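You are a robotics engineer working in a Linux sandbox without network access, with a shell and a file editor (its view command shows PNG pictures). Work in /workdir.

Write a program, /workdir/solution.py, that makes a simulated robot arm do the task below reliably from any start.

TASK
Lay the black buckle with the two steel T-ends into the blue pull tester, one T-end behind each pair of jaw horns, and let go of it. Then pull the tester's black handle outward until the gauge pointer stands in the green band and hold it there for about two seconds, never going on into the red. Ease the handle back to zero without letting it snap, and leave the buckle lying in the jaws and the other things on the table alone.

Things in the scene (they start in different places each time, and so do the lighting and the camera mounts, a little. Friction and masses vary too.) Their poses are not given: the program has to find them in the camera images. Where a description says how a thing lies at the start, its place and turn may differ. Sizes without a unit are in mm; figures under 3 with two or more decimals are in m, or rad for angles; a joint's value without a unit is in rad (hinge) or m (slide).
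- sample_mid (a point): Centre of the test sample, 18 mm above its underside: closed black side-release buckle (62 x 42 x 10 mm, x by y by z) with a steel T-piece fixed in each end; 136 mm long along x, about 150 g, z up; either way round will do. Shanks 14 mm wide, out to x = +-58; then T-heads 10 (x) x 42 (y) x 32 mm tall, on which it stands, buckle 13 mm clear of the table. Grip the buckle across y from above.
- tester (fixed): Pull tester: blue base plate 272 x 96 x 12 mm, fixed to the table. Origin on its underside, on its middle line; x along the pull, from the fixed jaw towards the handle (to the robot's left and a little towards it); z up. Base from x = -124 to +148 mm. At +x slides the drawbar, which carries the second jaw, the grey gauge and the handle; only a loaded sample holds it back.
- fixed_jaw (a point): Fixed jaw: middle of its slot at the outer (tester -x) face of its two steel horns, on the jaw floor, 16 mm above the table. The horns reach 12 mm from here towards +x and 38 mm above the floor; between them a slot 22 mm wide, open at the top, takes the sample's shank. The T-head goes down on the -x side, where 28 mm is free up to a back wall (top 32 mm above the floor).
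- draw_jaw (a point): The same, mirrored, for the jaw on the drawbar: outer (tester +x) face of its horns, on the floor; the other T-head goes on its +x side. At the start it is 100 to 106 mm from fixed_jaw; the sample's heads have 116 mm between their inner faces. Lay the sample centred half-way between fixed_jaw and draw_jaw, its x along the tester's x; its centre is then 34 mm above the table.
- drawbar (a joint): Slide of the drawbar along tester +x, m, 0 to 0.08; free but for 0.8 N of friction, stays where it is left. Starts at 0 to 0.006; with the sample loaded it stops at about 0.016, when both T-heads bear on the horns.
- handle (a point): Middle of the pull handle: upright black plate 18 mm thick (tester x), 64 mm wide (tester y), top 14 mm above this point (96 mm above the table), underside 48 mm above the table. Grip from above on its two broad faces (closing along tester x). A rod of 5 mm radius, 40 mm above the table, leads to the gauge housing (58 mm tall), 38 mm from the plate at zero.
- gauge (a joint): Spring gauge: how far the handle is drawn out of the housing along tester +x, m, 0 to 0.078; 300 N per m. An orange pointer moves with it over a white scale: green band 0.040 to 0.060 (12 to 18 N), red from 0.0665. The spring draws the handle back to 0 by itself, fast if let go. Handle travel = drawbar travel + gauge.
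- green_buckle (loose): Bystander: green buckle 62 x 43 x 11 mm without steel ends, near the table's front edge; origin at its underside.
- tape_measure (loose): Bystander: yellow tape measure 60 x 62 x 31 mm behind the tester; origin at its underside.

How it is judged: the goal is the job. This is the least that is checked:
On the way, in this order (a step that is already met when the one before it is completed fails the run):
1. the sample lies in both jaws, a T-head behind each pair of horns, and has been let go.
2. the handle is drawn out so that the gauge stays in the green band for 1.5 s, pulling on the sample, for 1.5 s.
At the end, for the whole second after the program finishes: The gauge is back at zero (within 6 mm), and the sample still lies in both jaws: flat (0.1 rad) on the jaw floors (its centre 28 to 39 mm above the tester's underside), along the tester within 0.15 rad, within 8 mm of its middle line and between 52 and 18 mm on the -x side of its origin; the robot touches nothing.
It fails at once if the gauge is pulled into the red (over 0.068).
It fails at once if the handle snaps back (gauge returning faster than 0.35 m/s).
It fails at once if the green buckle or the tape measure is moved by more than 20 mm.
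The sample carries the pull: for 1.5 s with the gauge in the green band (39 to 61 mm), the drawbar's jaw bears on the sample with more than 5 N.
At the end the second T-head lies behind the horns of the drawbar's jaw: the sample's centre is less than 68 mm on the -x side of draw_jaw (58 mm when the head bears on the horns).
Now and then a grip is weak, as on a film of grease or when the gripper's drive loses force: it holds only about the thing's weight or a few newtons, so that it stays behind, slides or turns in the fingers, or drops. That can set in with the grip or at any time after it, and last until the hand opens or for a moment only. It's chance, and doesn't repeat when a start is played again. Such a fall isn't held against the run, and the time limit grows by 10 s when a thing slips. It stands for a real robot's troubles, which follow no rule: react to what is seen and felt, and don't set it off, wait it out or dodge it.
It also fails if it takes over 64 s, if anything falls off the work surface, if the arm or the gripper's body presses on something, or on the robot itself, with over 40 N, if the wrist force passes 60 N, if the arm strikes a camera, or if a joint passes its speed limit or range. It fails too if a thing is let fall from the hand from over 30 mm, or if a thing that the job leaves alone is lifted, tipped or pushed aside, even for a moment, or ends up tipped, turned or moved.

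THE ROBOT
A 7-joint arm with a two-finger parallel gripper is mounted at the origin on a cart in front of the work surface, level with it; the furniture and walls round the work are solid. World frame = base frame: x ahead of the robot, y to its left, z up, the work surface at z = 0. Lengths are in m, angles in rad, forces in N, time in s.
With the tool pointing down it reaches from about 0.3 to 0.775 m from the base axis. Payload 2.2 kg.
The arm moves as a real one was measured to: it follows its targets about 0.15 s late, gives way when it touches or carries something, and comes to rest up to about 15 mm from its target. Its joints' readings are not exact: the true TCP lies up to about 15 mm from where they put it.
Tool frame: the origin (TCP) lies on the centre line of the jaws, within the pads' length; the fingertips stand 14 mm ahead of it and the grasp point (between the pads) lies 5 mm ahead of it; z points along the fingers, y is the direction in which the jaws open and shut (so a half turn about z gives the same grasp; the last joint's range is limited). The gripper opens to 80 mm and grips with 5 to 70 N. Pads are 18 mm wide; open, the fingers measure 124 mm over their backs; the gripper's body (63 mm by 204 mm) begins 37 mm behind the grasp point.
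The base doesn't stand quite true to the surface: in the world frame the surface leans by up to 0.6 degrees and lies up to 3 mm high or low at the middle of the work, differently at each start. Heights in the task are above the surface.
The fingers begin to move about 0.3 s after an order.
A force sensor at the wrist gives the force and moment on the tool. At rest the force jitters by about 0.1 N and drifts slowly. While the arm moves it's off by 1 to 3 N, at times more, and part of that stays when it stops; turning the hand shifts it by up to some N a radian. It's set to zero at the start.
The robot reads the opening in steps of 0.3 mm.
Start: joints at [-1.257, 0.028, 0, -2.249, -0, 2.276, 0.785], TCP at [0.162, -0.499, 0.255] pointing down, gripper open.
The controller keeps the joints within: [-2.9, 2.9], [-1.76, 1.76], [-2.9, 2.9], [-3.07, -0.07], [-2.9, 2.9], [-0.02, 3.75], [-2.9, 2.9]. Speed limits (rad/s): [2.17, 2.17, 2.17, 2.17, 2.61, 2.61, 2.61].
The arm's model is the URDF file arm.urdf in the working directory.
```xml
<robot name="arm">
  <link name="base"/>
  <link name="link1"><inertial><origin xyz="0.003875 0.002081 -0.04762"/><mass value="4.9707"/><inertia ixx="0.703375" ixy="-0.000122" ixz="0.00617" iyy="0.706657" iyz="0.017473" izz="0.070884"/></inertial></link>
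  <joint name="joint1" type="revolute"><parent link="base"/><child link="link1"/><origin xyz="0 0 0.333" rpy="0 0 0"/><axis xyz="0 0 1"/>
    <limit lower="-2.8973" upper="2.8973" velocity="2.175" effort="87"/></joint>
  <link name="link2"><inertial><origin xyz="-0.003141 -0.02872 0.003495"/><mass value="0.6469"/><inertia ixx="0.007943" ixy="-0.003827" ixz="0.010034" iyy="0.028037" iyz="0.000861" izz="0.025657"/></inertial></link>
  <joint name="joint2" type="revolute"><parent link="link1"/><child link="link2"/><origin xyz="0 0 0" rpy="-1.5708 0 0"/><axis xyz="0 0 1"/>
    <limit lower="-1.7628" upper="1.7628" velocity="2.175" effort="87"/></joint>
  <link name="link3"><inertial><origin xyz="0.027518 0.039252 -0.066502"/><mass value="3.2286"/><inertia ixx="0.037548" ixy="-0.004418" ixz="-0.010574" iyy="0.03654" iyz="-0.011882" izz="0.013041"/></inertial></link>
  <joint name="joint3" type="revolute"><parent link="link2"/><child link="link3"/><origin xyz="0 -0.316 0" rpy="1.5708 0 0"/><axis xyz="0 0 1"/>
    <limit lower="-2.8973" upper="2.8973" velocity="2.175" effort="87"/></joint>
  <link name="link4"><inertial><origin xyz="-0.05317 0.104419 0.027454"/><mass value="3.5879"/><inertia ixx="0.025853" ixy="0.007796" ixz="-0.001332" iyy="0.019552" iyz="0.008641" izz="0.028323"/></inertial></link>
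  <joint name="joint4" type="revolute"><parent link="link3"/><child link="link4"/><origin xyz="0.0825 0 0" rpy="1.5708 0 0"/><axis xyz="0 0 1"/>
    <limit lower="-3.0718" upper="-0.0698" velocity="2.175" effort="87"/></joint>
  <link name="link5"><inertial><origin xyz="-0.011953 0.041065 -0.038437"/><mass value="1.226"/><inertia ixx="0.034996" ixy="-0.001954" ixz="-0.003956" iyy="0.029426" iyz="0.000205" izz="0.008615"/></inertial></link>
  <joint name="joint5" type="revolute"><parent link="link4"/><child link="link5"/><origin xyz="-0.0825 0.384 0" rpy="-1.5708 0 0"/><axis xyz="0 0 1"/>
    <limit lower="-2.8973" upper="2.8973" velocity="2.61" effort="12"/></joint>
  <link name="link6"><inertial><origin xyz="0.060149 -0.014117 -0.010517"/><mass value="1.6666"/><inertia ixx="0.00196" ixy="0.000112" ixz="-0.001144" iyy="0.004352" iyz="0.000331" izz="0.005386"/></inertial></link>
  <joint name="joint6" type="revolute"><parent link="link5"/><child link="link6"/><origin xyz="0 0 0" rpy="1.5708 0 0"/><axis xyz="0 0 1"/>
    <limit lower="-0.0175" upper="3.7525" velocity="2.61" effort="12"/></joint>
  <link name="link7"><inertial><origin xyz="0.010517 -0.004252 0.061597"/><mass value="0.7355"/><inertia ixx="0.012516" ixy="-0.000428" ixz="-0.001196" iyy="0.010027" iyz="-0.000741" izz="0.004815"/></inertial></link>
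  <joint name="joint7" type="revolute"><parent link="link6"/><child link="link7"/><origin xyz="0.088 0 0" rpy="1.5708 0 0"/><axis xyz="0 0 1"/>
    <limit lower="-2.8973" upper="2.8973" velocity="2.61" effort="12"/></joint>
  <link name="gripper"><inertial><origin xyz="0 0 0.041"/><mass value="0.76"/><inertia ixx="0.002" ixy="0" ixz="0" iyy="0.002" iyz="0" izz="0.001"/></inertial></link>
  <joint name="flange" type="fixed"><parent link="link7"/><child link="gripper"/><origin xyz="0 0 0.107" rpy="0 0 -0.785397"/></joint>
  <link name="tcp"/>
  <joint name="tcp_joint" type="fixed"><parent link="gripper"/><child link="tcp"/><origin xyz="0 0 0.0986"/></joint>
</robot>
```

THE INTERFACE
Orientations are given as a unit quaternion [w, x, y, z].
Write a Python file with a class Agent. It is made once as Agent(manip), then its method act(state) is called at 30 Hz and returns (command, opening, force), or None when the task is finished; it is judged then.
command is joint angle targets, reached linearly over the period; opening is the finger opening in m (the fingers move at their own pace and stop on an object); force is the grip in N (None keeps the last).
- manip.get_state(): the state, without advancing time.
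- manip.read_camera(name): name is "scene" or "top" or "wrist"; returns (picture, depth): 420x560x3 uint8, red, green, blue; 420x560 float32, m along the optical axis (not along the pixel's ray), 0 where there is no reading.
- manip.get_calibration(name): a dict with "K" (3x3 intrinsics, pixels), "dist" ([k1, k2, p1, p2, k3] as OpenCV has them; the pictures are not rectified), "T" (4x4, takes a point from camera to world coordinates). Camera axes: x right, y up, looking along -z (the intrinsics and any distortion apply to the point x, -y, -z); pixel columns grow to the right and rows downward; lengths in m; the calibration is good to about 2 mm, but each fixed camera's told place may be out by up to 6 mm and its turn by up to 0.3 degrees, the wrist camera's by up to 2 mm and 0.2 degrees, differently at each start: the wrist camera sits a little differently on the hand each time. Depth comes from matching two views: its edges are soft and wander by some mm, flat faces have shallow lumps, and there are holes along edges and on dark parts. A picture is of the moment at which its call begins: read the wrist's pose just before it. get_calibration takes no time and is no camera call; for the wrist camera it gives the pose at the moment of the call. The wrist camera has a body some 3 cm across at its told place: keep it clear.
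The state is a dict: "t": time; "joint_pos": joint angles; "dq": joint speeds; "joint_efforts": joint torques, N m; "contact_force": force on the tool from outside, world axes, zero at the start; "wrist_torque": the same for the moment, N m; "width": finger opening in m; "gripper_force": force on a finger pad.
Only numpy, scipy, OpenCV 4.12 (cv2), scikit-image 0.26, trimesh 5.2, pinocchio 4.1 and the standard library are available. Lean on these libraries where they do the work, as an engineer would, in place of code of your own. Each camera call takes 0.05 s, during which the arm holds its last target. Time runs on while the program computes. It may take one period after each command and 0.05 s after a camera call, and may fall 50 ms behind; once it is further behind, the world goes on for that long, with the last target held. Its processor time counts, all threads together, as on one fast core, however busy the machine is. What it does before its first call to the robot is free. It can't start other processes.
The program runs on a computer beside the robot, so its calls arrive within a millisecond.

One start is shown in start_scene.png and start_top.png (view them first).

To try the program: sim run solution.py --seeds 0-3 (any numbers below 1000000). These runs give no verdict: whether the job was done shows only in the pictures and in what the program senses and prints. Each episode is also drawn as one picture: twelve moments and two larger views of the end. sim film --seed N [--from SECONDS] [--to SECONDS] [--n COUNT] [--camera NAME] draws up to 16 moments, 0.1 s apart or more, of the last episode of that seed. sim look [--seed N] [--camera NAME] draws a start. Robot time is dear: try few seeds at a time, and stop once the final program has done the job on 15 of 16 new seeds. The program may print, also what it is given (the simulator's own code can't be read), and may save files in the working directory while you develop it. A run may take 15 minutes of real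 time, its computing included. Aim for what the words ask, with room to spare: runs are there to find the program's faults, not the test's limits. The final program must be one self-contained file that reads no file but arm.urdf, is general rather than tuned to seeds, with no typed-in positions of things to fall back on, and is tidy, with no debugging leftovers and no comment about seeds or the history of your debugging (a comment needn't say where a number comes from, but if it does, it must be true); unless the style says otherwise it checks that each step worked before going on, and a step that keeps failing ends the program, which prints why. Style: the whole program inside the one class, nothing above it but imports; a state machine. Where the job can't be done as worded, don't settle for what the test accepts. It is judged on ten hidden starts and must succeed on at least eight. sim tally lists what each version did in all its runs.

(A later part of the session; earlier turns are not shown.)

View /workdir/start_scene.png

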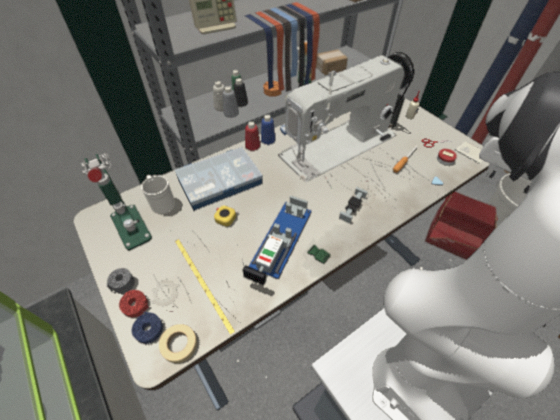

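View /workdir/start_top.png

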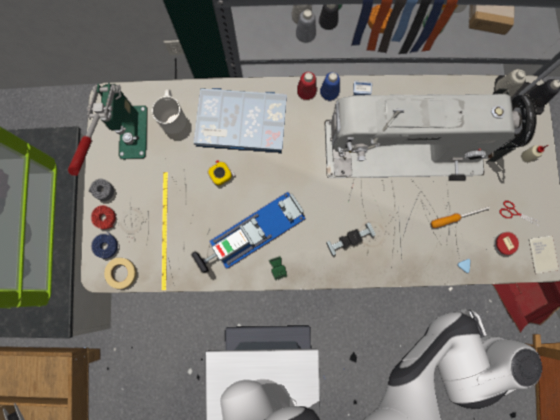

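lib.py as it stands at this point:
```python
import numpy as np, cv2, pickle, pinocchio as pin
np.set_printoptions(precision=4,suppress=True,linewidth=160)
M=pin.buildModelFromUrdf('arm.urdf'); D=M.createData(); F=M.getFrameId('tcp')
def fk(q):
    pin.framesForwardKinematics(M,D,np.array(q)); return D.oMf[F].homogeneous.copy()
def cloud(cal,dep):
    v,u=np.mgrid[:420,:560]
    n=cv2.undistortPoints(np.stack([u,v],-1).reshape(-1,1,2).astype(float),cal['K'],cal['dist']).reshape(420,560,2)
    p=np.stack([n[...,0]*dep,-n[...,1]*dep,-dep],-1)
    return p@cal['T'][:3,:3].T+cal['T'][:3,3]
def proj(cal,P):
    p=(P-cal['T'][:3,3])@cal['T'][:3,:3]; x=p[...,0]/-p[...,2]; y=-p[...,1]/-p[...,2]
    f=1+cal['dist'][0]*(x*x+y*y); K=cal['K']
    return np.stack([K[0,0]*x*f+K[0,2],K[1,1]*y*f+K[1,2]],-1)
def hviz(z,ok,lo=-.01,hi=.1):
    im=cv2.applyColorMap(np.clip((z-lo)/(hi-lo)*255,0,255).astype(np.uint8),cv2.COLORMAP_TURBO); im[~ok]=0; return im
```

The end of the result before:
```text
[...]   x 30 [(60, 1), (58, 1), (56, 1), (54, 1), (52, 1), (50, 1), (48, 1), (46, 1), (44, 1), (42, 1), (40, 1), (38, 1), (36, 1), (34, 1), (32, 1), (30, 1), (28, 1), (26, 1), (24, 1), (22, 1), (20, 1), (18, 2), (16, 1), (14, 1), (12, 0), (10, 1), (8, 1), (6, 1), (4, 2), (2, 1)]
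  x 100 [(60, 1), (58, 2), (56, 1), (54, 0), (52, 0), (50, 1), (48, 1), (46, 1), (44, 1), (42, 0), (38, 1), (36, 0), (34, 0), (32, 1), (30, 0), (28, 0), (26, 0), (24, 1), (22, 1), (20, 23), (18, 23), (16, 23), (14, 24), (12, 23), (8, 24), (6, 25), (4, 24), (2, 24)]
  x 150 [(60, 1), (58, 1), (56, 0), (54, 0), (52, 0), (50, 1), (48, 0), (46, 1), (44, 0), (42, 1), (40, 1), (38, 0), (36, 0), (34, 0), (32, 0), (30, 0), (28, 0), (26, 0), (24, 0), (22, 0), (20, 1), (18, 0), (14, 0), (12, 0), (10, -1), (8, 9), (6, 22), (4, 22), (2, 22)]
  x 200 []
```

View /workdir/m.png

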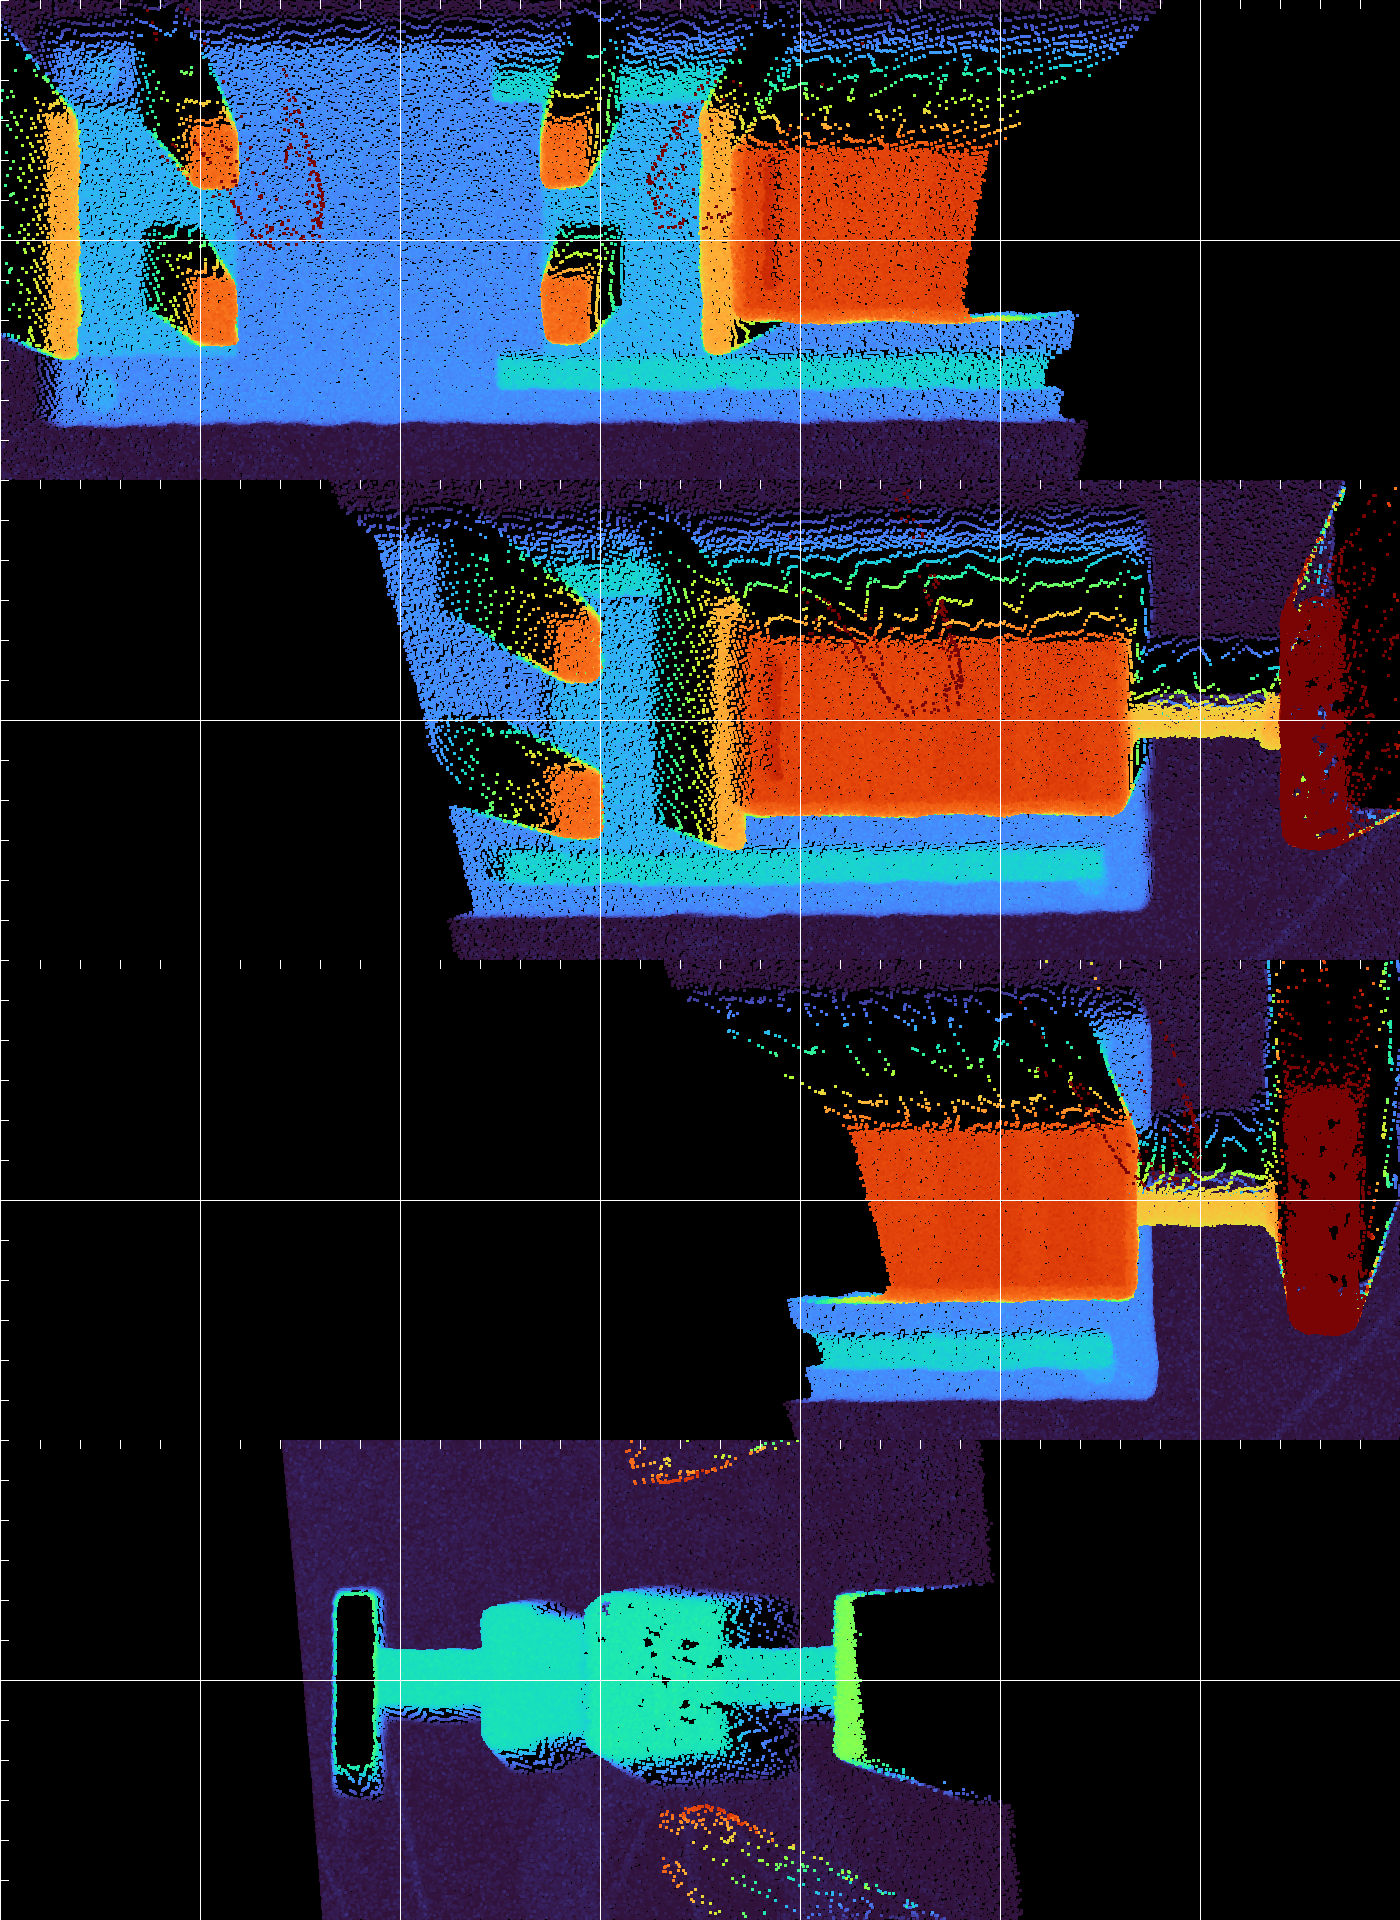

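```bash
cd /workdir; cat > solution.py <<'E'
from collections import Counter, deque
from types import SimpleNamespace

import cv2
import numpy as np
import pinocchio as pin
from scipy import ndimage
from scipy.optimize import least_squares
from scipy.spatial import cKDTree


class Agent:
    """Loads the buckle sample into the pull tester and pulls it into the green band.

    A state machine: each state is a generator method that yields once per control
    period and returns the name of the next state.

    Poses are 4x4 matrices in a levelled frame in which the table is the plane z = 0.
    The joint readings are inexact, so every wrist picture levels that frame afresh,
    and each thing is measured from close by just before the hand works on it.
    The tester's frame has its origin on the table below fixed_jaw.
    """

    PERIOD = 1 / 30
    MAX_TRIES = 4

    # Arm
    IK_JOINTS = [0, 1, 3, 4, 5, 6]
    STICTION = np.array([0.008, 0.009, 0.009, 0.009, 0.016, 0.020, 0.018])  # rad
    WRIST_MIDDLE = 1.2          # of two equal grasps, the one with joint 7 nearer this
    HAND_RADIUS = 0.135         # kept free round the hand when it hovers
    FINGERS_DOWN = np.diag([1.0, -1.0, -1.0, 1.0])
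    OPEN = 0.08

    # Sample: boxes (centre, half size) about sample_mid, and points on its top faces
    SAMPLE = np.array([[0, 0, 0, 31, 21, 5],
                       [44.5, 0, 0, 13.5, 7, 4.5], [-44.5, 0, 0, 13.5, 7, 4.5],
                       [63, 0, -2, 5, 21, 16], [-63, 0, -2, 5, 21, 16]]) / 1000
    SAMPLE_MARKS = np.array([[side * x, y, z] for side in (1, -1) for x, y, z in
                             [(63, -15, 14), (63, 0, 14), (63, 15, 14), (45, 0, 4.5),
                              (22, -9, 5), (22, 9, 5)]]) / 1000
    HEAD_SPAN = 0.116
    SAMPLE_GRIP = 40.0
    SEAT_HEIGHT = 0.034
    CARRY_HEIGHT = 0.084        # of sample_mid: the heads clear the horns by 12 mm

    # Tester
    ORIGIN_X = 0.088            # the tester's own origin, from fixed_jaw
    HANDLE_X = 0.180            # the handle at zero, from draw_jaw
    HANDLE_GRIP = 60.0
    SPRING = 300.0
    GAUGE_GOAL = 0.050
    HOLD_TIME = 2.2

    def __init__(self, manip):
        self.manip = manip
        self.model = pin.buildModelFromUrdf("arm.urdf")
        self.data = self.model.createData()
        self.tcp = self.model.getFrameId("tcp")
        self.rays = {}
        self.level = (np.eye(3), 0.0)   # tilt and table height that level the readings
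        self.trim = np.zeros(7)
        self.opening, self.grip = self.OPEN, self.SAMPLE_GRIP
        self.tries = Counter()
        self.state = "survey"
        self.steps = None

    # ------------------------------------------------------------------ state machine

    def act(self, state):
        self.now = state
        if self.steps is None:
            self.q_ref = np.array(state["joint_pos"])
            self.q_due = self.q_ref.copy()
            self.q_sent = deque([self.q_ref] * 3, maxlen=3)
            self.steps = self.survey()
        while True:
            try:
                next(self.steps)
                return self._servo(), self.opening, self.grip
            except StopIteration as end:
                self.state = end.value
            if self.state in ("done", "failed"):
                return None
            self.steps = getattr(self, self.state)()

    def _retry(self, state, why):
        """The state to go on with after a step failed, or "failed" if it keeps failing."""
        self.tries[why] += 1
        if self.tries[why] >= self.MAX_TRIES:
            return self._give_up(f"{why} ({self.MAX_TRIES} times)")
        print(f"{self.now['t']:.1f} s: {why}; going on with {state}")
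        return state

    def _give_up(self, why):
        print(f"{self.now['t']:.1f} s: giving up in {self.state}: {why}")
        return "failed"

    # ------------------------------------------------------------------------- states

    def survey(self):
        """Find the tester, the sample and the tall things roughly, from above."""
        self.home = self._hand()
        view = self._look("top")
        yield
        self.tester_top = self._spot_tester(view)
        if self.tester_top is None:
            return self._retry("survey", "no tester in the top picture")
        self.tester, self.gap = self.tester_top, 0.103
        self.tall = cKDTree(view.points[view.points[:, 2] > 0.13, :2])
        self.sample = self._spot_sample(view, self.tester_top)
        if self.sample is None:
            return self._retry("survey", "no sample in the top picture")
        return "measure_jaws"

    def measure_jaws(self):
        yield from self._hover_over_jaws()
        if not self._see_tester(self._look("wrist"), search=0.03):
            return self._retry("measure_jaws", "the jaws were not recognised")
        self.tester_level = self.level
        return "find_sample"

    def find_sample(self):
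        """Measure the sample from above the place where it is thought to lie."""
        self.opening = self.OPEN
        yield from self._rise(0.14)
        place = self._clear_of_tall(self.sample[:2, 3])
        height = 0.14 + max(self.sample[2, 3] - 0.018, 0)
        yield from self._move(self._hand_pose(place, height, self._yaw(self.sample)), 0.25)
        view = self._look("wrist")
        if np.linalg.norm(place - self._jaws_middle()[:2, 3]) < 0.12:
            self._see_tester(view, search=0.006)
        found = self._spot_sample(view, self.tester)
        if found is None:
            return self._retry("search_table", "the sample is not under the hand")
        self.sample = found
        if self._is_seated():
            return "find_handle"
        if found[2, 2] < np.cos(0.6):
            return self._give_up("the sample has fallen over and cannot be gripped from above")
        return "grip_sample"

    def search_table(self):
        """Take the arm out of the top camera's way and look for a lost sample."""
        yield from self._rise(0.2)
        yield from self._move(self.home, 0.3, tolerance=0.01)
        found = self._spot_sample(self._look("top"), self.tester_top)
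        self.sample = self._jaws_middle() if found is None else found
        return "find_sample"

    def grip_sample(self):
        grasp = self._nearer_wrist(self.sample @ self._shift(z=0.003) @ self.FINGERS_DOWN)
        yield from self._move(grasp @ self._shift(z=-0.04), 0.15, tolerance=0.003)
        if not (yield from self._move(grasp, 0.06, stop=self._touch(8))):
            return self._retry("find_sample", "the fingers met something beside the sample")
        yield from self._close(self.SAMPLE_GRIP)
        if not 0.032 < self.now["width"] < 0.048:
            yield from self._open()
            return self._retry("find_sample", "the fingers did not close on the buckle")
        self.grip_width = self.now["width"]
        self.held = np.linalg.inv(self._hand()) @ self.sample
        self.picked_at = self.sample
        return "lift"

    def lift(self):
        above = self._pose(self.sample[:2, 3], max(self.CARRY_HEIGHT, self.sample[2, 3] + 0.03),
                           self._yaw(self.sample))
        if not (yield from self._carry(above, 0.09, tolerance=0.01)):
            return "recover"
        return "carry" if self._see_held(self._look("wrist")) else "recover"

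    def carry(self):
        self.level = self.tester_level
        if not (yield from self._carry(self._jaws_middle(self.CARRY_HEIGHT), 0.2, tolerance=0.002)):
            return "recover"
        return "align"

    def align(self):
        """Just above the horns, measure sample and jaws in one picture until they line up."""
        for _ in range(self.MAX_TRIES):
            view = self._look("wrist")
            if not self._see_held(view):
                return "recover"
            self._see_tester(view, search=0.0, with_gap=False)
            self.tester_level = self.level
            goal = self._jaws_middle(self.CARRY_HEIGHT)
            if self._misfit(self._hand() @ self.held, goal) < 0.003:
                return "lower"
            if not (yield from self._carry(goal, 0.05)):
                break
        return "recover"

    def lower(self):
        yield from self._carry(self._jaws_middle(0.060), 0.06)
        if self._holding():
            yield from self._carry(self._jaws_middle(self.SEAT_HEIGHT), 0.035, force=5)
        if not self._holding():
            return "recover"
        self.sample = self._hand() @ self.held
        if self.sample[2, 3] > self.SEAT_HEIGHT + 0.006:
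            yield from self._carry(self._jaws_middle(self.CARRY_HEIGHT), 0.06, force=20)
            if self._retry("align", "the sample met the jaws on its way down") == "failed":
                yield from self._put_back()
                return "failed"
            return "align"
        yield from self._open()
        return "check_seat"

    def check_seat(self):
        yield from self._rise(0.11)
        yield from self._hover_over_jaws()
        view = self._look("wrist")
        self._see_tester(view, search=0.006)
        if self._see_seated(view):
            return "find_handle"
        return self._retry("find_sample", "the sample does not lie in the jaws")

    def recover(self):
        """The sample has slipped. Put down what is still held, then start again."""
        yield from self._wait(0.5)
        self.sample = self._hand() @ self.held
        self.sample[2, 3] = 0.018
        if self.now["width"] > 0.004:
            yield from self._put_back()
        return self._retry("find_sample", "the sample slipped")

    def find_handle(self):
        self.opening = self.OPEN
        yield from self._rise(0.16)
        yield from self._move(self._handle_pose(-0.03, 0.17), 0.25, tolerance=0.003)
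        if not self._see_tester(self._look("wrist"), search=0.012, with_gap=False):
            return self._retry("find_handle", "the handle was not recognised")
        return "grip_handle"

    def grip_handle(self):
        self.opening = 0.05
        yield from self._move(self._handle_pose(0, 0.125), 0.1, tolerance=0.003)
        if not (yield from self._move(self._handle_pose(0, 0.083), 0.06, stop=self._touch(8))):
            return self._retry("find_handle", "the fingers met something beside the handle")
        self.force_zero = np.array(self.now["contact_force"])
        yield from self._close(self.HANDLE_GRIP)
        self.grip_width = self.now["width"]
        if not 0.014 < self.grip_width < 0.023 or not self._handle_firm():
            yield from self._open(0.05)
            return self._retry("find_handle", "the fingers did not close firmly on the handle")
        self.slack = self.HEAD_SPAN - self.gap
        return "pull"

    def pull(self):
        """Draw the handle out by the slack plus the gauge's goal; trim by the pointer."""
        for _ in range(self.MAX_TRIES):
            yield from self._slide(self.slack + self.GAUGE_GOAL, stop=lambda: (
                not self._handle_firm() or self._pull_force() > 19.5))
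            if not self._handle_firm():
                break
            gauge = self._read_gauge()
            self.slack = self._travel() - gauge
            if abs(gauge - self.GAUGE_GOAL) < 0.004:
                return "hold"
            if self._pull_force() < 5:
                break
        self.tested = False
        return "ease_back"

    def hold(self):
        steady = yield from self._wait(self.HOLD_TIME, stop=lambda: not self._handle_firm())
        self.tested = (steady and self._pull_force() > 9
                       and abs(self._read_gauge() - self.GAUGE_GOAL) < 0.008)
        return "ease_back"

    def ease_back(self):
        """Bring the handle home, a shade past zero so that the spring is slack on release."""
        yield from self._slide(self.slack - 0.002, stop=lambda: self._pull_force() < -8)
        self.gap += self._travel()
        yield from self._open(0.05)
        yield from self._rise(0.16)
        if self.tested:
            return "final_check"
        return self._retry("check_seat", "the gauge was not held in the green band")

    def final_check(self):
        self.opening = self.OPEN
        yield from self._move(self._handle_pose(-0.125, 0.26), 0.2, tolerance=0.003)
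        view = self._look("wrist")
        if not self._see_tester(view, search=0.006):
            return self._retry("final_check", "the tester is not seen with its handle at zero")
        if not self._see_seated(view):
            return self._retry("find_sample", "the sample has left the jaws")
        print(f"{self.now['t']:.1f} s: done, the sample was tested and lies in the jaws")
        return "done"

    # ------------------------------------------------------- the sample and the handle

    def _jaws_middle(self, height=SEAT_HEIGHT):
        return self.tester @ self._shift(x=self.gap / 2, z=height)

    def _hover_over_jaws(self):
        pose = self._hand_pose(self._jaws_middle()[:2, 3], 0.16, self._yaw(self.tester))
        yield from self._move(pose, 0.28, tolerance=0.003)

    def _holding(self):
        return abs(self.now["width"] - self.grip_width) < 0.006

    def _carry(self, goal, speed, force=15, tolerance=0.001):
        """Move the held sample to a pose, either way round; False if it is lost or hits."""
        touched = self._touch(force)
        hand = self._nearer_wrist(*[goal @ self._pose((0, 0), 0, turn) @ np.linalg.inv(self.held)
                                    for turn in (0, np.pi)])
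        return (yield from self._move(hand, speed, tolerance,
                                      stop=lambda: touched() or not self._holding()))

    def _put_back(self):
        """Set a badly held sample down where it was picked up."""
        self.grip_width = self.now["width"]
        yield from self._rise(self._hand()[2, 3] + 0.03)
        yield from self._carry(self.picked_at @ self._shift(z=0.09), 0.15, tolerance=0.004)
        if self._holding():
            yield from self._carry(self.picked_at, 0.05, force=5)
            self.grip = 5.0         # lets a tilted sample turn flat between the pads
            yield from self._wait(0.4)
            yield from self._carry(self.picked_at, 0.04, force=6)
        self.sample = self._hand() @ self.held
        self.sample[2, 3] = 0.018
        yield from self._open()

    def _misfit(self, sample, goal):
        """How far the sample's ends are from their places, either way round."""
        relative = np.linalg.inv(goal) @ sample
        along = relative[:3, 0] * np.sign(relative[0, 0]) - (1, 0, 0)
        return max(np.linalg.norm(relative[:3, 3] + end * along) for end in (0.058, -0.058))

    def _is_seated(self):
        """Flat on the jaw floors, both shanks in the slots, both heads behind the horns."""
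        seen = np.linalg.inv(self._jaws_middle()) @ self.sample
        x, y, z = np.abs(seen[:3, 3])
        return (x < (self.HEAD_SPAN - self.gap) / 2 + 0.003 and z < 0.004
                and y + 0.05 * abs(seen[1, 0]) < 0.0065 and seen[2, 2] > np.cos(0.08))

    def _handle_pose(self, travel, height):
        place = (self.tester @ self._shift(x=self.gap + self.HANDLE_X + travel))[:2, 3]
        return self._hand_pose(place, height, self._yaw(self.tester) + np.pi / 2)

    def _handle_firm(self):
        return (abs(self.now["width"] - self.grip_width) < 0.002
                and self.now["gripper_force"] > 0.4 * self.HANDLE_GRIP)

    def _travel(self):
        return (np.linalg.inv(self.tester) @ self._hand())[0, 3] - self.gap - self.HANDLE_X

    def _pull_force(self):
        return (self.force_zero - self.now["contact_force"]) @ self.tester[:3, 0]

    def _slide(self, travel, stop):
        """Move the gripped handle along the tester, giving way to forces across it."""
        axis = self.tester[:3, 0]

        def give():
            force = self.now["contact_force"] - self.force_zero
            across = force - (force @ axis) * axis
            return 0.0015 * (across - np.clip(across, -3, 3)) * self.PERIOD

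        goal = self._levelled(self._fk(self.q_ref))
        goal[:3, 3] += axis * ((self._handle_pose(travel, 0) - goal)[:3, 3] @ axis)
        yield from self._move(goal, 0.025, tolerance=0.0015, stop=stop, give=give)

    def _read_gauge(self):
        """The pointer if the top camera sees it; else handle travel and force together."""
        gauge = self._see_pointer()
        if gauge is None:
            gauge = 0.7 * (self._travel() - self.slack) + 0.3 * self._pull_force() / self.SPRING
        return gauge

    # --------------------------------------------------------------------- perception

    def _look(self, camera):
        """One picture as levelled points with their colours, and the pose of the hand."""
        tool = self._fk(np.array(self.manip.get_state()["joint_pos"]))
        calibration = self.manip.get_calibration(camera)
        picture, depth = self.manip.read_camera(camera)
        if camera not in self.rays:
            pixels = np.indices(depth.shape, float)[::-1].reshape(2, -1).T
            flat = cv2.undistortPoints(pixels[:, None], calibration["K"], calibration["dist"])[:, 0]
            rays = np.c_[flat[:, 0], -flat[:, 1], -np.ones(len(flat))]
            self.rays[camera] = rays.reshape(*depth.shape, 3)
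        close = camera == "wrist"
        keep = depth > 0
        if close:       # drop the smear that depth edges leave in mid air
            square = np.ones((3, 3), np.uint8)
            step = cv2.dilate(depth, square) - cv2.erode(np.where(keep, depth, 9), square)
            keep &= (step < 0.016 * depth) & (np.indices(depth.shape).sum(0) % 2 == 0)
        points = self._apply(calibration["T"], self.rays[camera][keep] * depth[keep, None])
        colours = picture[keep].astype(float)
        x, y, z = self._apply(np.linalg.inv(tool), points).T
        finger = (np.abs(x) < 0.016) & (z < 0.019) & (np.abs(y) > self.now["width"] / 2 - 0.004)
        keep = (np.hypot(*points[:, :2].T) < 0.85) & (points[:, 2] > -0.04) & ~(finger & close)
        points, colours = points[keep], colours[keep]

        pivot = tool[:3, 3] if close else np.zeros(3)
        tilt, table = self._table_plane(points[~self._is_blue(colours) & (points[:, 0] > 0.3)] - pivot)
        if close:
            self.level = (tilt, table + pivot[2])
        else:
            self.top_level = (tilt, table)
        points = (points - pivot) @ tilt.T + (pivot[0], pivot[1], -table)
        return SimpleNamespace(points=points, colours=colours, close=close, hand=self._levelled(tool))

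    @staticmethod
    def _table_plane(points):
        """The turn that levels the lowest large plane, and its height after the turn."""
        points = points[::max(1, len(points) // 4000)]
        design = np.c_[points[:, :2], np.ones(len(points))]
        plane = np.array([0, 0, np.percentile(points[:, 2], 25)])
        for band in (0.008, 0.006, 0.004, 0.003, 0.003):
            near = np.abs(design @ plane - points[:, 2]) < band
            plane = np.linalg.lstsq(design[near], points[near, 2], rcond=None)[0]
        return pin.exp3(np.array([-plane[1], plane[0], 0])), plane[2]

    @staticmethod
    def _is_blue(colours):
        red, green, blue = colours.T
        return (blue > 1.6 * red + 8) & (blue > 1.15 * green)

    @staticmethod
    def _clusters(points, reach):
        """Index arrays of the groups of points that hang together, seen from above."""
        if len(points) == 0:
            return []
        cells = tuple(((points[:, :2] - points[:, :2].min(0)) / 0.002).astype(int).T)
        grid = np.zeros([c.max() + 1 for c in cells], np.uint8)
        grid[cells] = 1
        labels = ndimage.label(cv2.dilate(grid, np.ones((round(reach / 0.002),) * 2)))[0][cells]
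        return [np.flatnonzero(labels == i) for i in np.flatnonzero(np.bincount(labels) > 100)]

    @staticmethod
    def _rectangle(points):
        """Centre, length, width and heading of the least rectangle round the points."""
        centre, (a, b), angle = cv2.minAreaRect(points[:, :2].astype(np.float32))
        return np.array(centre), max(a, b), min(a, b), np.radians(angle if a > b else angle + 90)

    def _spot_tester(self, view):
        """The tester's rough pose from its blue plate; the gauge marks the +x half."""
        blue = view.points[self._is_blue(view.colours) & (np.abs(view.points[:, 2] - 0.012) < 0.014)]
        plates = [self._rectangle(blue[group]) for group in self._clusters(blue, 0.02)]
        plates = [p for p in plates if abs(p[1] - 0.272) < 0.04 and abs(p[2] - 0.096) < 0.025]
        if not plates:
            return None
        centre, _, _, yaw = plates[0]
        x, y, z = self._apply(np.linalg.inv(self._pose(centre, 0, yaw)), view.points).T
        high = (np.abs(x) < 0.136) & (np.abs(y) < 0.03) & (z > 0.04)
        if x[high].sum() < 0:
            yaw += np.pi
        return self._pose(centre, 0, yaw) @ self._shift(x=-0.012 - self.ORIGIN_X)

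    def _tester_boxes(self, gap):
        """Boxes (centre, half size): four horns, housing and handle first, then the low parts."""
        g = gap * 1000
        return np.array([
            [6, 20, 35, 6, 9, 19], [6, -20, 35, 6, 9, 19],
            [g - 6, 20, 35, 6, 9, 19], [g - 6, -20, 35, 6, 9, 19],
            [g + 84.5, 0, 37, 48.5, 24, 21.5], [g + self.HANDLE_X * 1000, 0, 72, 9, 32, 24],
            [-32, 0, 30, 4, 31, 18], [g + 32, 0, 30, 4, 31, 18],
            [-12, 0, 14, 24, 31, 2], [g + 12, 0, 14, 24, 31, 2], [g + 152, 0, 40, 19, 6, 6],
            [152, 34, 16, 76, 4, 4], [152, -34, 16, 76, 4, 4], [100, 0, 6, 136, 48, 6]]) / 1000

    def _see_tester(self, view, search, with_gap=True):
        """Refine the tester's pose, and the gap between the jaws, from its upper parts."""
        local = self._apply(np.linalg.inv(self.tester), view.points)
        x, y, z = local.T
        top = np.where(x > self.gap + 0.14, 0.1, 0.062)
        local = local[(z > 0.0505) & (z < top) & (np.abs(y) < 0.04 + search)
                      & (x > -0.01 - search) & (x < self.gap + 0.2 + search)]
        if len(local) < 200:
            return False

        def distances(p, points):
            gap = self.gap + p[3] * with_gap
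            points = self._apply(np.linalg.inv(self._pose(p[:2], 0, p[2] * 10)), points)
            return self._distance(points, self._tester_boxes(gap)[:6], shrink=0.0006)

        few, many = self._thin(local, 0.004), self._thin(local, 0.001)
        offsets = np.arange(-search, search + 1e-6, 0.006)
        start = min(([dx, dy, 0, 0] for dx in offsets for dy in offsets),
                    key=lambda p: np.minimum(np.abs(distances(p, few)), 0.006).sum())
        p = self._solve(distances, start, few, many)
        tester, gap = self.tester @ self._pose(p[:2], 0, p[2] * 10), self.gap + p[3] * with_gap
        parts = self._tester_boxes(gap)[:6]
        marks = np.c_[parts[:, :2], parts[:, 2] + parts[:, 5]]
        seen = self._supported(view.points, tester, marks, 0.004)
        enough = seen[:4].all() if with_gap else seen[:2].all() or seen[4:].all()
        if not enough or np.mean(np.abs(distances(p, many)) < 0.002) < 0.8:
            return False
        self.tester, self.gap = tester, gap
        return True

    def _loose_points(self, view, tester):
        """Grey and black points above the table that are not part of the tester."""
        height = view.points[:, 2]
        points = view.points[(height > 0.013) & (height < 0.1) & (np.ptp(view.colours, axis=1) < 45)]
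        points = self._thin(points, 0.0012)
        local = self._apply(np.linalg.inv(tester), points)
        near = (np.abs(local[:, 1]) < 0.07) & (local[:, 0] > -0.06) & (local[:, 0] < 0.34)
        part = np.zeros(len(points), bool)
        part[near] = (self._distance(local[near], self._tester_boxes(self.gap))
                      < (0.003 if view.close else 0.015))
        return points[~part]

    def _spot_sample(self, view, tester):
        """The pose of the sample wherever it lies in the view, or None."""
        loose = self._loose_points(view, tester)
        best, best_score = None, 0.7
        for group in self._clusters(loose, 0.008):
            points = loose[group]
            centre, length, width, yaw = self._rectangle(points)
            if not (0.085 < length < 0.17 and 0.028 < width < 0.09):
                continue
            pose = self._pose(centre, np.median(points[:, 2]) - 0.005, yaw)
            for offset in (0.0,) if length > 0.125 else (0.068 - length / 2, length / 2 - 0.068):
                fitted = pose @ self._shift(x=offset)
                if view.close:
                    fitted = self._fit_sample(points, fitted)
                reach = 0.003 if view.close else 0.008
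                score = self._supported(points, fitted, self.SAMPLE_MARKS, reach).mean()
                if score > best_score and self._has_dark_middle(view, fitted):
                    best, best_score = fitted, score
        return best

    def _has_dark_middle(self, view, sample):
        x, y, z = np.abs(self._apply(np.linalg.inv(sample), view.points)).T
        buckle = (x < 0.025) & (y < 0.014) & (z < 0.015)
        table = np.abs(view.points[:, 2]) < 0.004
        return buckle.any() and np.median(view.colours[buckle]) < 0.55 * np.median(view.colours[table])

    def _fit_sample(self, points, guess):
        def moved(p):
            return guess @ pin.SE3(pin.exp3(p[3:] * 20), p[:3]).homogeneous

        def distances(p, points):
            return self._distance(self._apply(np.linalg.inv(moved(p)), points), self.SAMPLE, 0.0004)

        return moved(self._solve(distances, np.zeros(6), self._thin(points, 0.003),
                                 self._thin(points, 0.001)))

    def _see_held(self, view):
        """Measure how the sample sits in the hand; False if it is not fit to be placed."""
        points = self._apply(np.linalg.inv(view.hand), view.points)
        floor = view.points[:, 2] > 0.062
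        points = points[floor & (np.abs(points) < (0.09, 0.03, 0.05)).all(axis=1)]
        if len(points) < 500:
            return False
        held = self._fit_sample(points, self.held)
        if self._supported(points, held, self.SAMPLE_MARKS, 0.003).sum() < 5:
            return False
        self.held = held
        return -held[2, 2] > np.cos(0.25) and abs(held[0, 3]) < 0.015 and held[2, 3] < 0.012

    def _see_seated(self, view):
        loose = self._loose_points(view, self.tester)
        local = self._apply(np.linalg.inv(self._jaws_middle()), loose)
        points = loose[(np.abs(local) < (0.08, 0.03, 0.02)).all(axis=1)]
        if len(points) < 300:
            return False
        self.sample = self._fit_sample(points, self._jaws_middle())
        seen = self._supported(points, self.sample, self.SAMPLE_MARKS, 0.004)
        return seen.mean() > 0.7 and self._is_seated()

    def _see_pointer(self):
        """The gauge read off its scale in the top picture, or None if that is hidden."""
        calibration = self.manip.get_calibration("top")
        picture, _ = self.manip.read_camera("top")
        along = self.HEAD_SPAN + np.arange(0.030, 0.130, 0.0005)
        strip = np.stack(np.meshgrid(along, np.linspace(-0.008, 0.008, 9), [0.059]), -1).reshape(-1, 3)
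        tilt, table = self.top_level
        world = (self._apply(self.tester_top, strip) + (0, 0, table)) @ tilt
        camera = self._apply(np.linalg.inv(calibration["T"]), world) * (1, -1, -1)
        pixels = cv2.projectPoints(camera, np.zeros(3), np.zeros(3), calibration["K"], calibration["dist"])[0]
        pixels = pixels.reshape(9, -1, 2).astype(np.float32)
        red, green, blue = cv2.remap(picture, pixels, None, cv2.INTER_CUBIC).mean(axis=0).T
        self.profile = red, green, blue
        return None

    @staticmethod
    def _distance(points, boxes, shrink=0.0):
        """Signed distance to a union of boxes, narrowed by what the edge filter trims off."""
        over = [np.abs(points[:, i] - boxes[:, i, None]) - boxes[:, 3 + i, None] + shrink * (i < 2)
                for i in range(3)]
        outside = np.sqrt(sum(np.maximum(o, 0) ** 2 for o in over))
        return (outside + np.minimum(np.maximum.reduce(over), 0)).min(axis=0)

    @staticmethod
    def _solve(distances, start, few, many):
        """Robust least squares, coarse and then fine; what is not seen stays as it was."""
        p = np.array(start, float)
        for points, scale in ((few, 0.004), (many, 0.001)):
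            p = least_squares(lambda p: np.r_[distances(p, points), 0.1 * (p - start)] * 1000, p,
                              loss="cauchy", f_scale=scale * 1000, x_scale=0.002,
                              ftol=1e-4, max_nfev=15).x
        return p

    @staticmethod
    def _thin(points, cell):
        keys = np.floor(points / cell).astype(np.int64) @ (1, 1 << 16, 1 << 32)
        return points[np.unique(keys, return_index=True)[1]]

    def _supported(self, points, pose, marks, reach):
        """Which of a model's marks have a measured point within reach."""
        return np.array([(np.abs(points - mark).max(axis=1) < reach).any()
                         for mark in self._apply(pose, marks)])

    # ----------------------------------------------------------------------- geometry

    @staticmethod
    def _apply(pose, points):
        return points @ pose[:3, :3].T + pose[:3, 3]

    @staticmethod
    def _pose(place, height, yaw):
        return pin.SE3(pin.rpy.rpyToMatrix(0, 0, float(yaw)), np.array([*place, height], float)).homogeneous

    def _shift(self, x=0.0, z=0.0):
        return self._pose((x, 0), z, 0)

    @staticmethod
    def _yaw(pose):
        return np.arctan2(pose[1, 0], pose[0, 0])

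    def _hand_pose(self, place, height, yaw):
        return self._nearer_wrist(self._pose(place, height, yaw) @ self.FINGERS_DOWN)

    def _nearer_wrist(self, pose, other=None):
        """Of two hand poses half a turn apart, the one that suits the last joint."""
        if other is None:
            other = pose @ self._pose((0, 0), 0, np.pi)
        best_yaw = np.arctan2(pose[1, 3], pose[0, 3]) + np.pi / 4 - self.WRIST_MIDDLE
        return pose if np.cos(self._yaw(pose) - best_yaw) >= 0 else other

    def _clear_of_tall(self, place):
        """The place, moved towards the robot until a hovering hand has room there."""
        for back in np.arange(0, 0.1, 0.005):
            if self.tall.query(place - (back, 0))[0] > self.HAND_RADIUS:
                break
        return place - (back, 0)

    def _fk(self, q):
        pin.framesForwardKinematics(self.model, self.data, q)
        return self.data.oMf[self.tcp].homogeneous

    def _ik(self, pose, q):
        q = q.copy()
        for _ in range(3):
            tool = self._fk(q)
            error = np.r_[(pose - tool)[:3, 3], pin.log3(pose[:3, :3] @ tool[:3, :3].T)]
            jacobian = pin.computeFrameJacobian(self.model, self.data, q, self.tcp, pin.LOCAL_WORLD_ALIGNED)
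            q[self.IK_JOINTS] += np.linalg.lstsq(jacobian[:, self.IK_JOINTS], error, rcond=1e-3)[0]
        return np.clip(q, self.model.lowerPositionLimit + 0.08, self.model.upperPositionLimit - 0.08)

    def _levelled(self, tool):
        tilt, table = self.level
        return pin.SE3(tilt @ tool[:3, :3], tool[:3, 3] - (0, 0, table)).homogeneous

    def _hand(self):
        return self._levelled(self._fk(np.array(self.now["joint_pos"])))

    # ------------------------------------------------------------------------- motion

    def _servo(self):
        """Joint targets that make up for the joints' stiction and sag."""
        q = np.array(self.now["joint_pos"])
        self.q_due += 0.27 * (self.q_sent[0] - self.q_due)     # where a lagging arm should be
        self.q_sent.append(self.q_ref)
        error = self.q_due - q
        self.trim = np.clip(self.trim + 0.1 * np.clip(error, -0.006, 0.006), -0.04, 0.04)
        return (self.q_ref + self.trim + 0.5 * np.clip(error, -0.02, 0.02)
                + self.STICTION * np.tanh((self.q_ref - q) / 0.004))

    def _move(self, goal, speed, tolerance=0.001, stop=None, give=None):
        """Go straight to a levelled pose and come to rest; False if `stop` cut it short."""
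        tilt, table = self.level
        start = self._fk(self.q_ref)
        end = goal[:3, 3] + (0, 0, table)
        way = end - start[:3, 3]
        # The heading is interpolated on the side on which the last joint has room.
        best_yaw = np.arctan2(end[1], end[0]) + np.pi / 4 - self.WRIST_MIDDLE
        now_yaw = self.q_ref[0] + np.pi / 4 - self.q_ref[6]
        yaws = [near + np.angle(np.exp(1j * (self._yaw(pose) - near)))
                for pose, near in ((start, now_yaw), (goal, best_yaw))]
        turn = yaws[1] - yaws[0]
        turned = pin.rpy.rpyToMatrix(0, 0, turn) @ start[:3, :3]
        lean = pin.log3(turned.T @ tilt.T @ goal[:3, :3])
        swing = np.arctan2(end[1], end[0]) - np.arctan2(start[1, 3], start[0, 3])
        duration = max(np.linalg.norm(way) / speed, abs(turn - swing), abs(swing) / 0.6,
                       np.linalg.norm(lean) / 0.4, 0.3)
        count = int(np.ceil(duration / self.PERIOD))
        origin = start[:3, 3].copy()
        for step in range(1, count + 40):
            u = min(step / count, 1.0)
            u = u ** 3 * (10 - 15 * u + 6 * u * u)
            if give:
                origin += give()
            rotation = pin.rpy.rpyToMatrix(0, 0, u * turn) @ start[:3, :3] @ pin.exp3(u * lean)
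            target = pin.SE3(rotation, origin + u * way).homogeneous
            self.q_ref = self._ik(target, self.q_ref)
            yield
            q = np.array(self.now["joint_pos"])
            if stop and stop():
                self.q_ref = self._ik(self._fk(q), self.q_ref)
                return False
            tool = self._fk(q)
            miss = max(np.linalg.norm((tool - target)[:3, 3]),
                       0.1 * np.linalg.norm(pin.log3(tool[:3, :3].T @ rotation)))
            if step >= count and miss < tolerance and np.abs(self.now["dq"]).max() < 15 * tolerance + 0.01:
                break
        return True

    def _rise(self, height):
        pose = self._hand()
        if pose[2, 3] < height - 0.01:
            pose[2, 3] = height
            yield from self._move(pose, 0.15, tolerance=0.02)

    def _touch(self, limit):
        """A test for a force that has arisen since now."""
        before = np.array(self.now["contact_force"])
        return lambda: np.linalg.norm(self.now["contact_force"] - before) > limit

    def _wait(self, seconds, stop=None):
        """Keep still; False if `stop` cut it short."""
        until = self.now["t"] + seconds
        while self.now["t"] < until:
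            yield
            if stop and stop():
                return False
        return True

    def _close(self, force):
        self.opening, self.grip = 0.0, force
        yield from self._wait(2.0, stop=lambda: self.now["gripper_force"] > 0.5 * force)
        yield from self._wait(0.2)

    def _open(self, opening=OPEN):
        self.opening = opening
        yield from self._wait(2.0, stop=lambda: self.now["width"] > opening - 0.012)
E
cat > off.py <<'E'
from lib import *
import time, importlib, solution
class Fake:
    def set(s,shot): s.n,s.st,s.c,s.im,s.d=shot
    def get_state(s): return s.st
    def get_calibration(s,n): return s.c
    def read_camera(s,n): return s.im,s.d
m=Fake(); a=solution.Agent(m)
def look(shot):
    m.set(shot); a.now=shot[1]; return a._look(shot[0])
def f(T): return None if T is None else ((T[:3,3]*1e3).round(1),np.degrees(pin.rpy.matrixToRpy(T[:3,:3])).round(2))
def tm(fn,*x,**k):
    t=time.process_time(); r=fn(*x,**k); print('   [%s %.0f ms]'%(fn.__name__,(time.process_time()-t)*1e3)); return r
E
cat > a3.py <<'E'
from off import *
log,sh=pickle.load(open('p1.pkl','rb'))
v=tm(look,sh[0]); T=tm(a._spot_tester,v); print(f(T)); a.gap=.103; print(f(tm(a._spot_sample,v,T)))
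w=[s for s in sh if s[0]=='wrist']
for k in range(3):
    v=tm(look,w[k]); print(f(tm(a._spot_sample,v,T)))
for k in range(3,9):
    a.tester=T; 
    if k<6:a.gap=.103
    v=look(w[k]); print(tm(a._see_tester,v,.03,k<6),f(a.tester),a.gap,f(a._handle_pose(0,0))[0])
E
OMP_NUM_THREADS=1 OPENBLAS_NUM_THREADS=1 python3 a3.py
```

```text
   [look 181 ms]
   [_spot_tester 5 ms]
(array([ 550.1, -103.8,    0. ]), array([  0.  ,  -0.  , 122.04]))
   [_spot_sample 27 ms]
(array([ 415.3, -320.2,   16.4]), array([ 0.  , -0.  , 74.14]))
   [look 96 ms]
   [_spot_sample 83 ms]
(array([ 423.5, -331.5,   17.8]), array([ 0.02, -0.26, 70.69]))
   [look 31 ms]
   [_spot_sample 66 ms]
(array([ 425.2, -332.2,   17.8]), array([-0.05, -0.31, 70.85]))
   [look 33 ms]
   [_spot_sample 76 ms]
(array([ 425.1, -332.5,   17.7]), array([-0.09, -0.14, 70.9 ]))
   [_see_tester 110 ms]
True (array([ 562.6, -114.2,    0. ]), array([  0.  ,  -0.  , 121.67])) 0.10034854233297427 [415.4 124.4   0. ]
   [_see_tester 92 ms]
True (array([ 562.9, -114.2,    0. ]), array([  0. ,  -0. , 122.4])) 0.1005809340497634 [412.5 122.7   0. ]
   [_see_tester 103 ms]
True (array([ 560.9, -116.2,    0. ]), array([  0. ,  -0. , 123.1])) 0.10124895721935728 [407.3 119.4   0. ]
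   [_see_tester 118 ms]
True (array([ 561.8, -113.8,    0. ]), array([  0.  ,  -0.  , 122.56])) 0.10124895721935728 [410.4 123.3   0. ]
   [_see_tester 114 ms]
True (array([ 560.5, -114.3,    0. ]), array([  0.  ,  -0.  , 121.82])) 0.10124895721935728 [412.2 124.6   0. ]
   [_see_tester 84 ms]
False (array([ 550.1, -103.8,    0. ]), array([  0.  ,  -0.  , 122.04])) 0.10124895721935728 [400.9 134.6   0. ]
```

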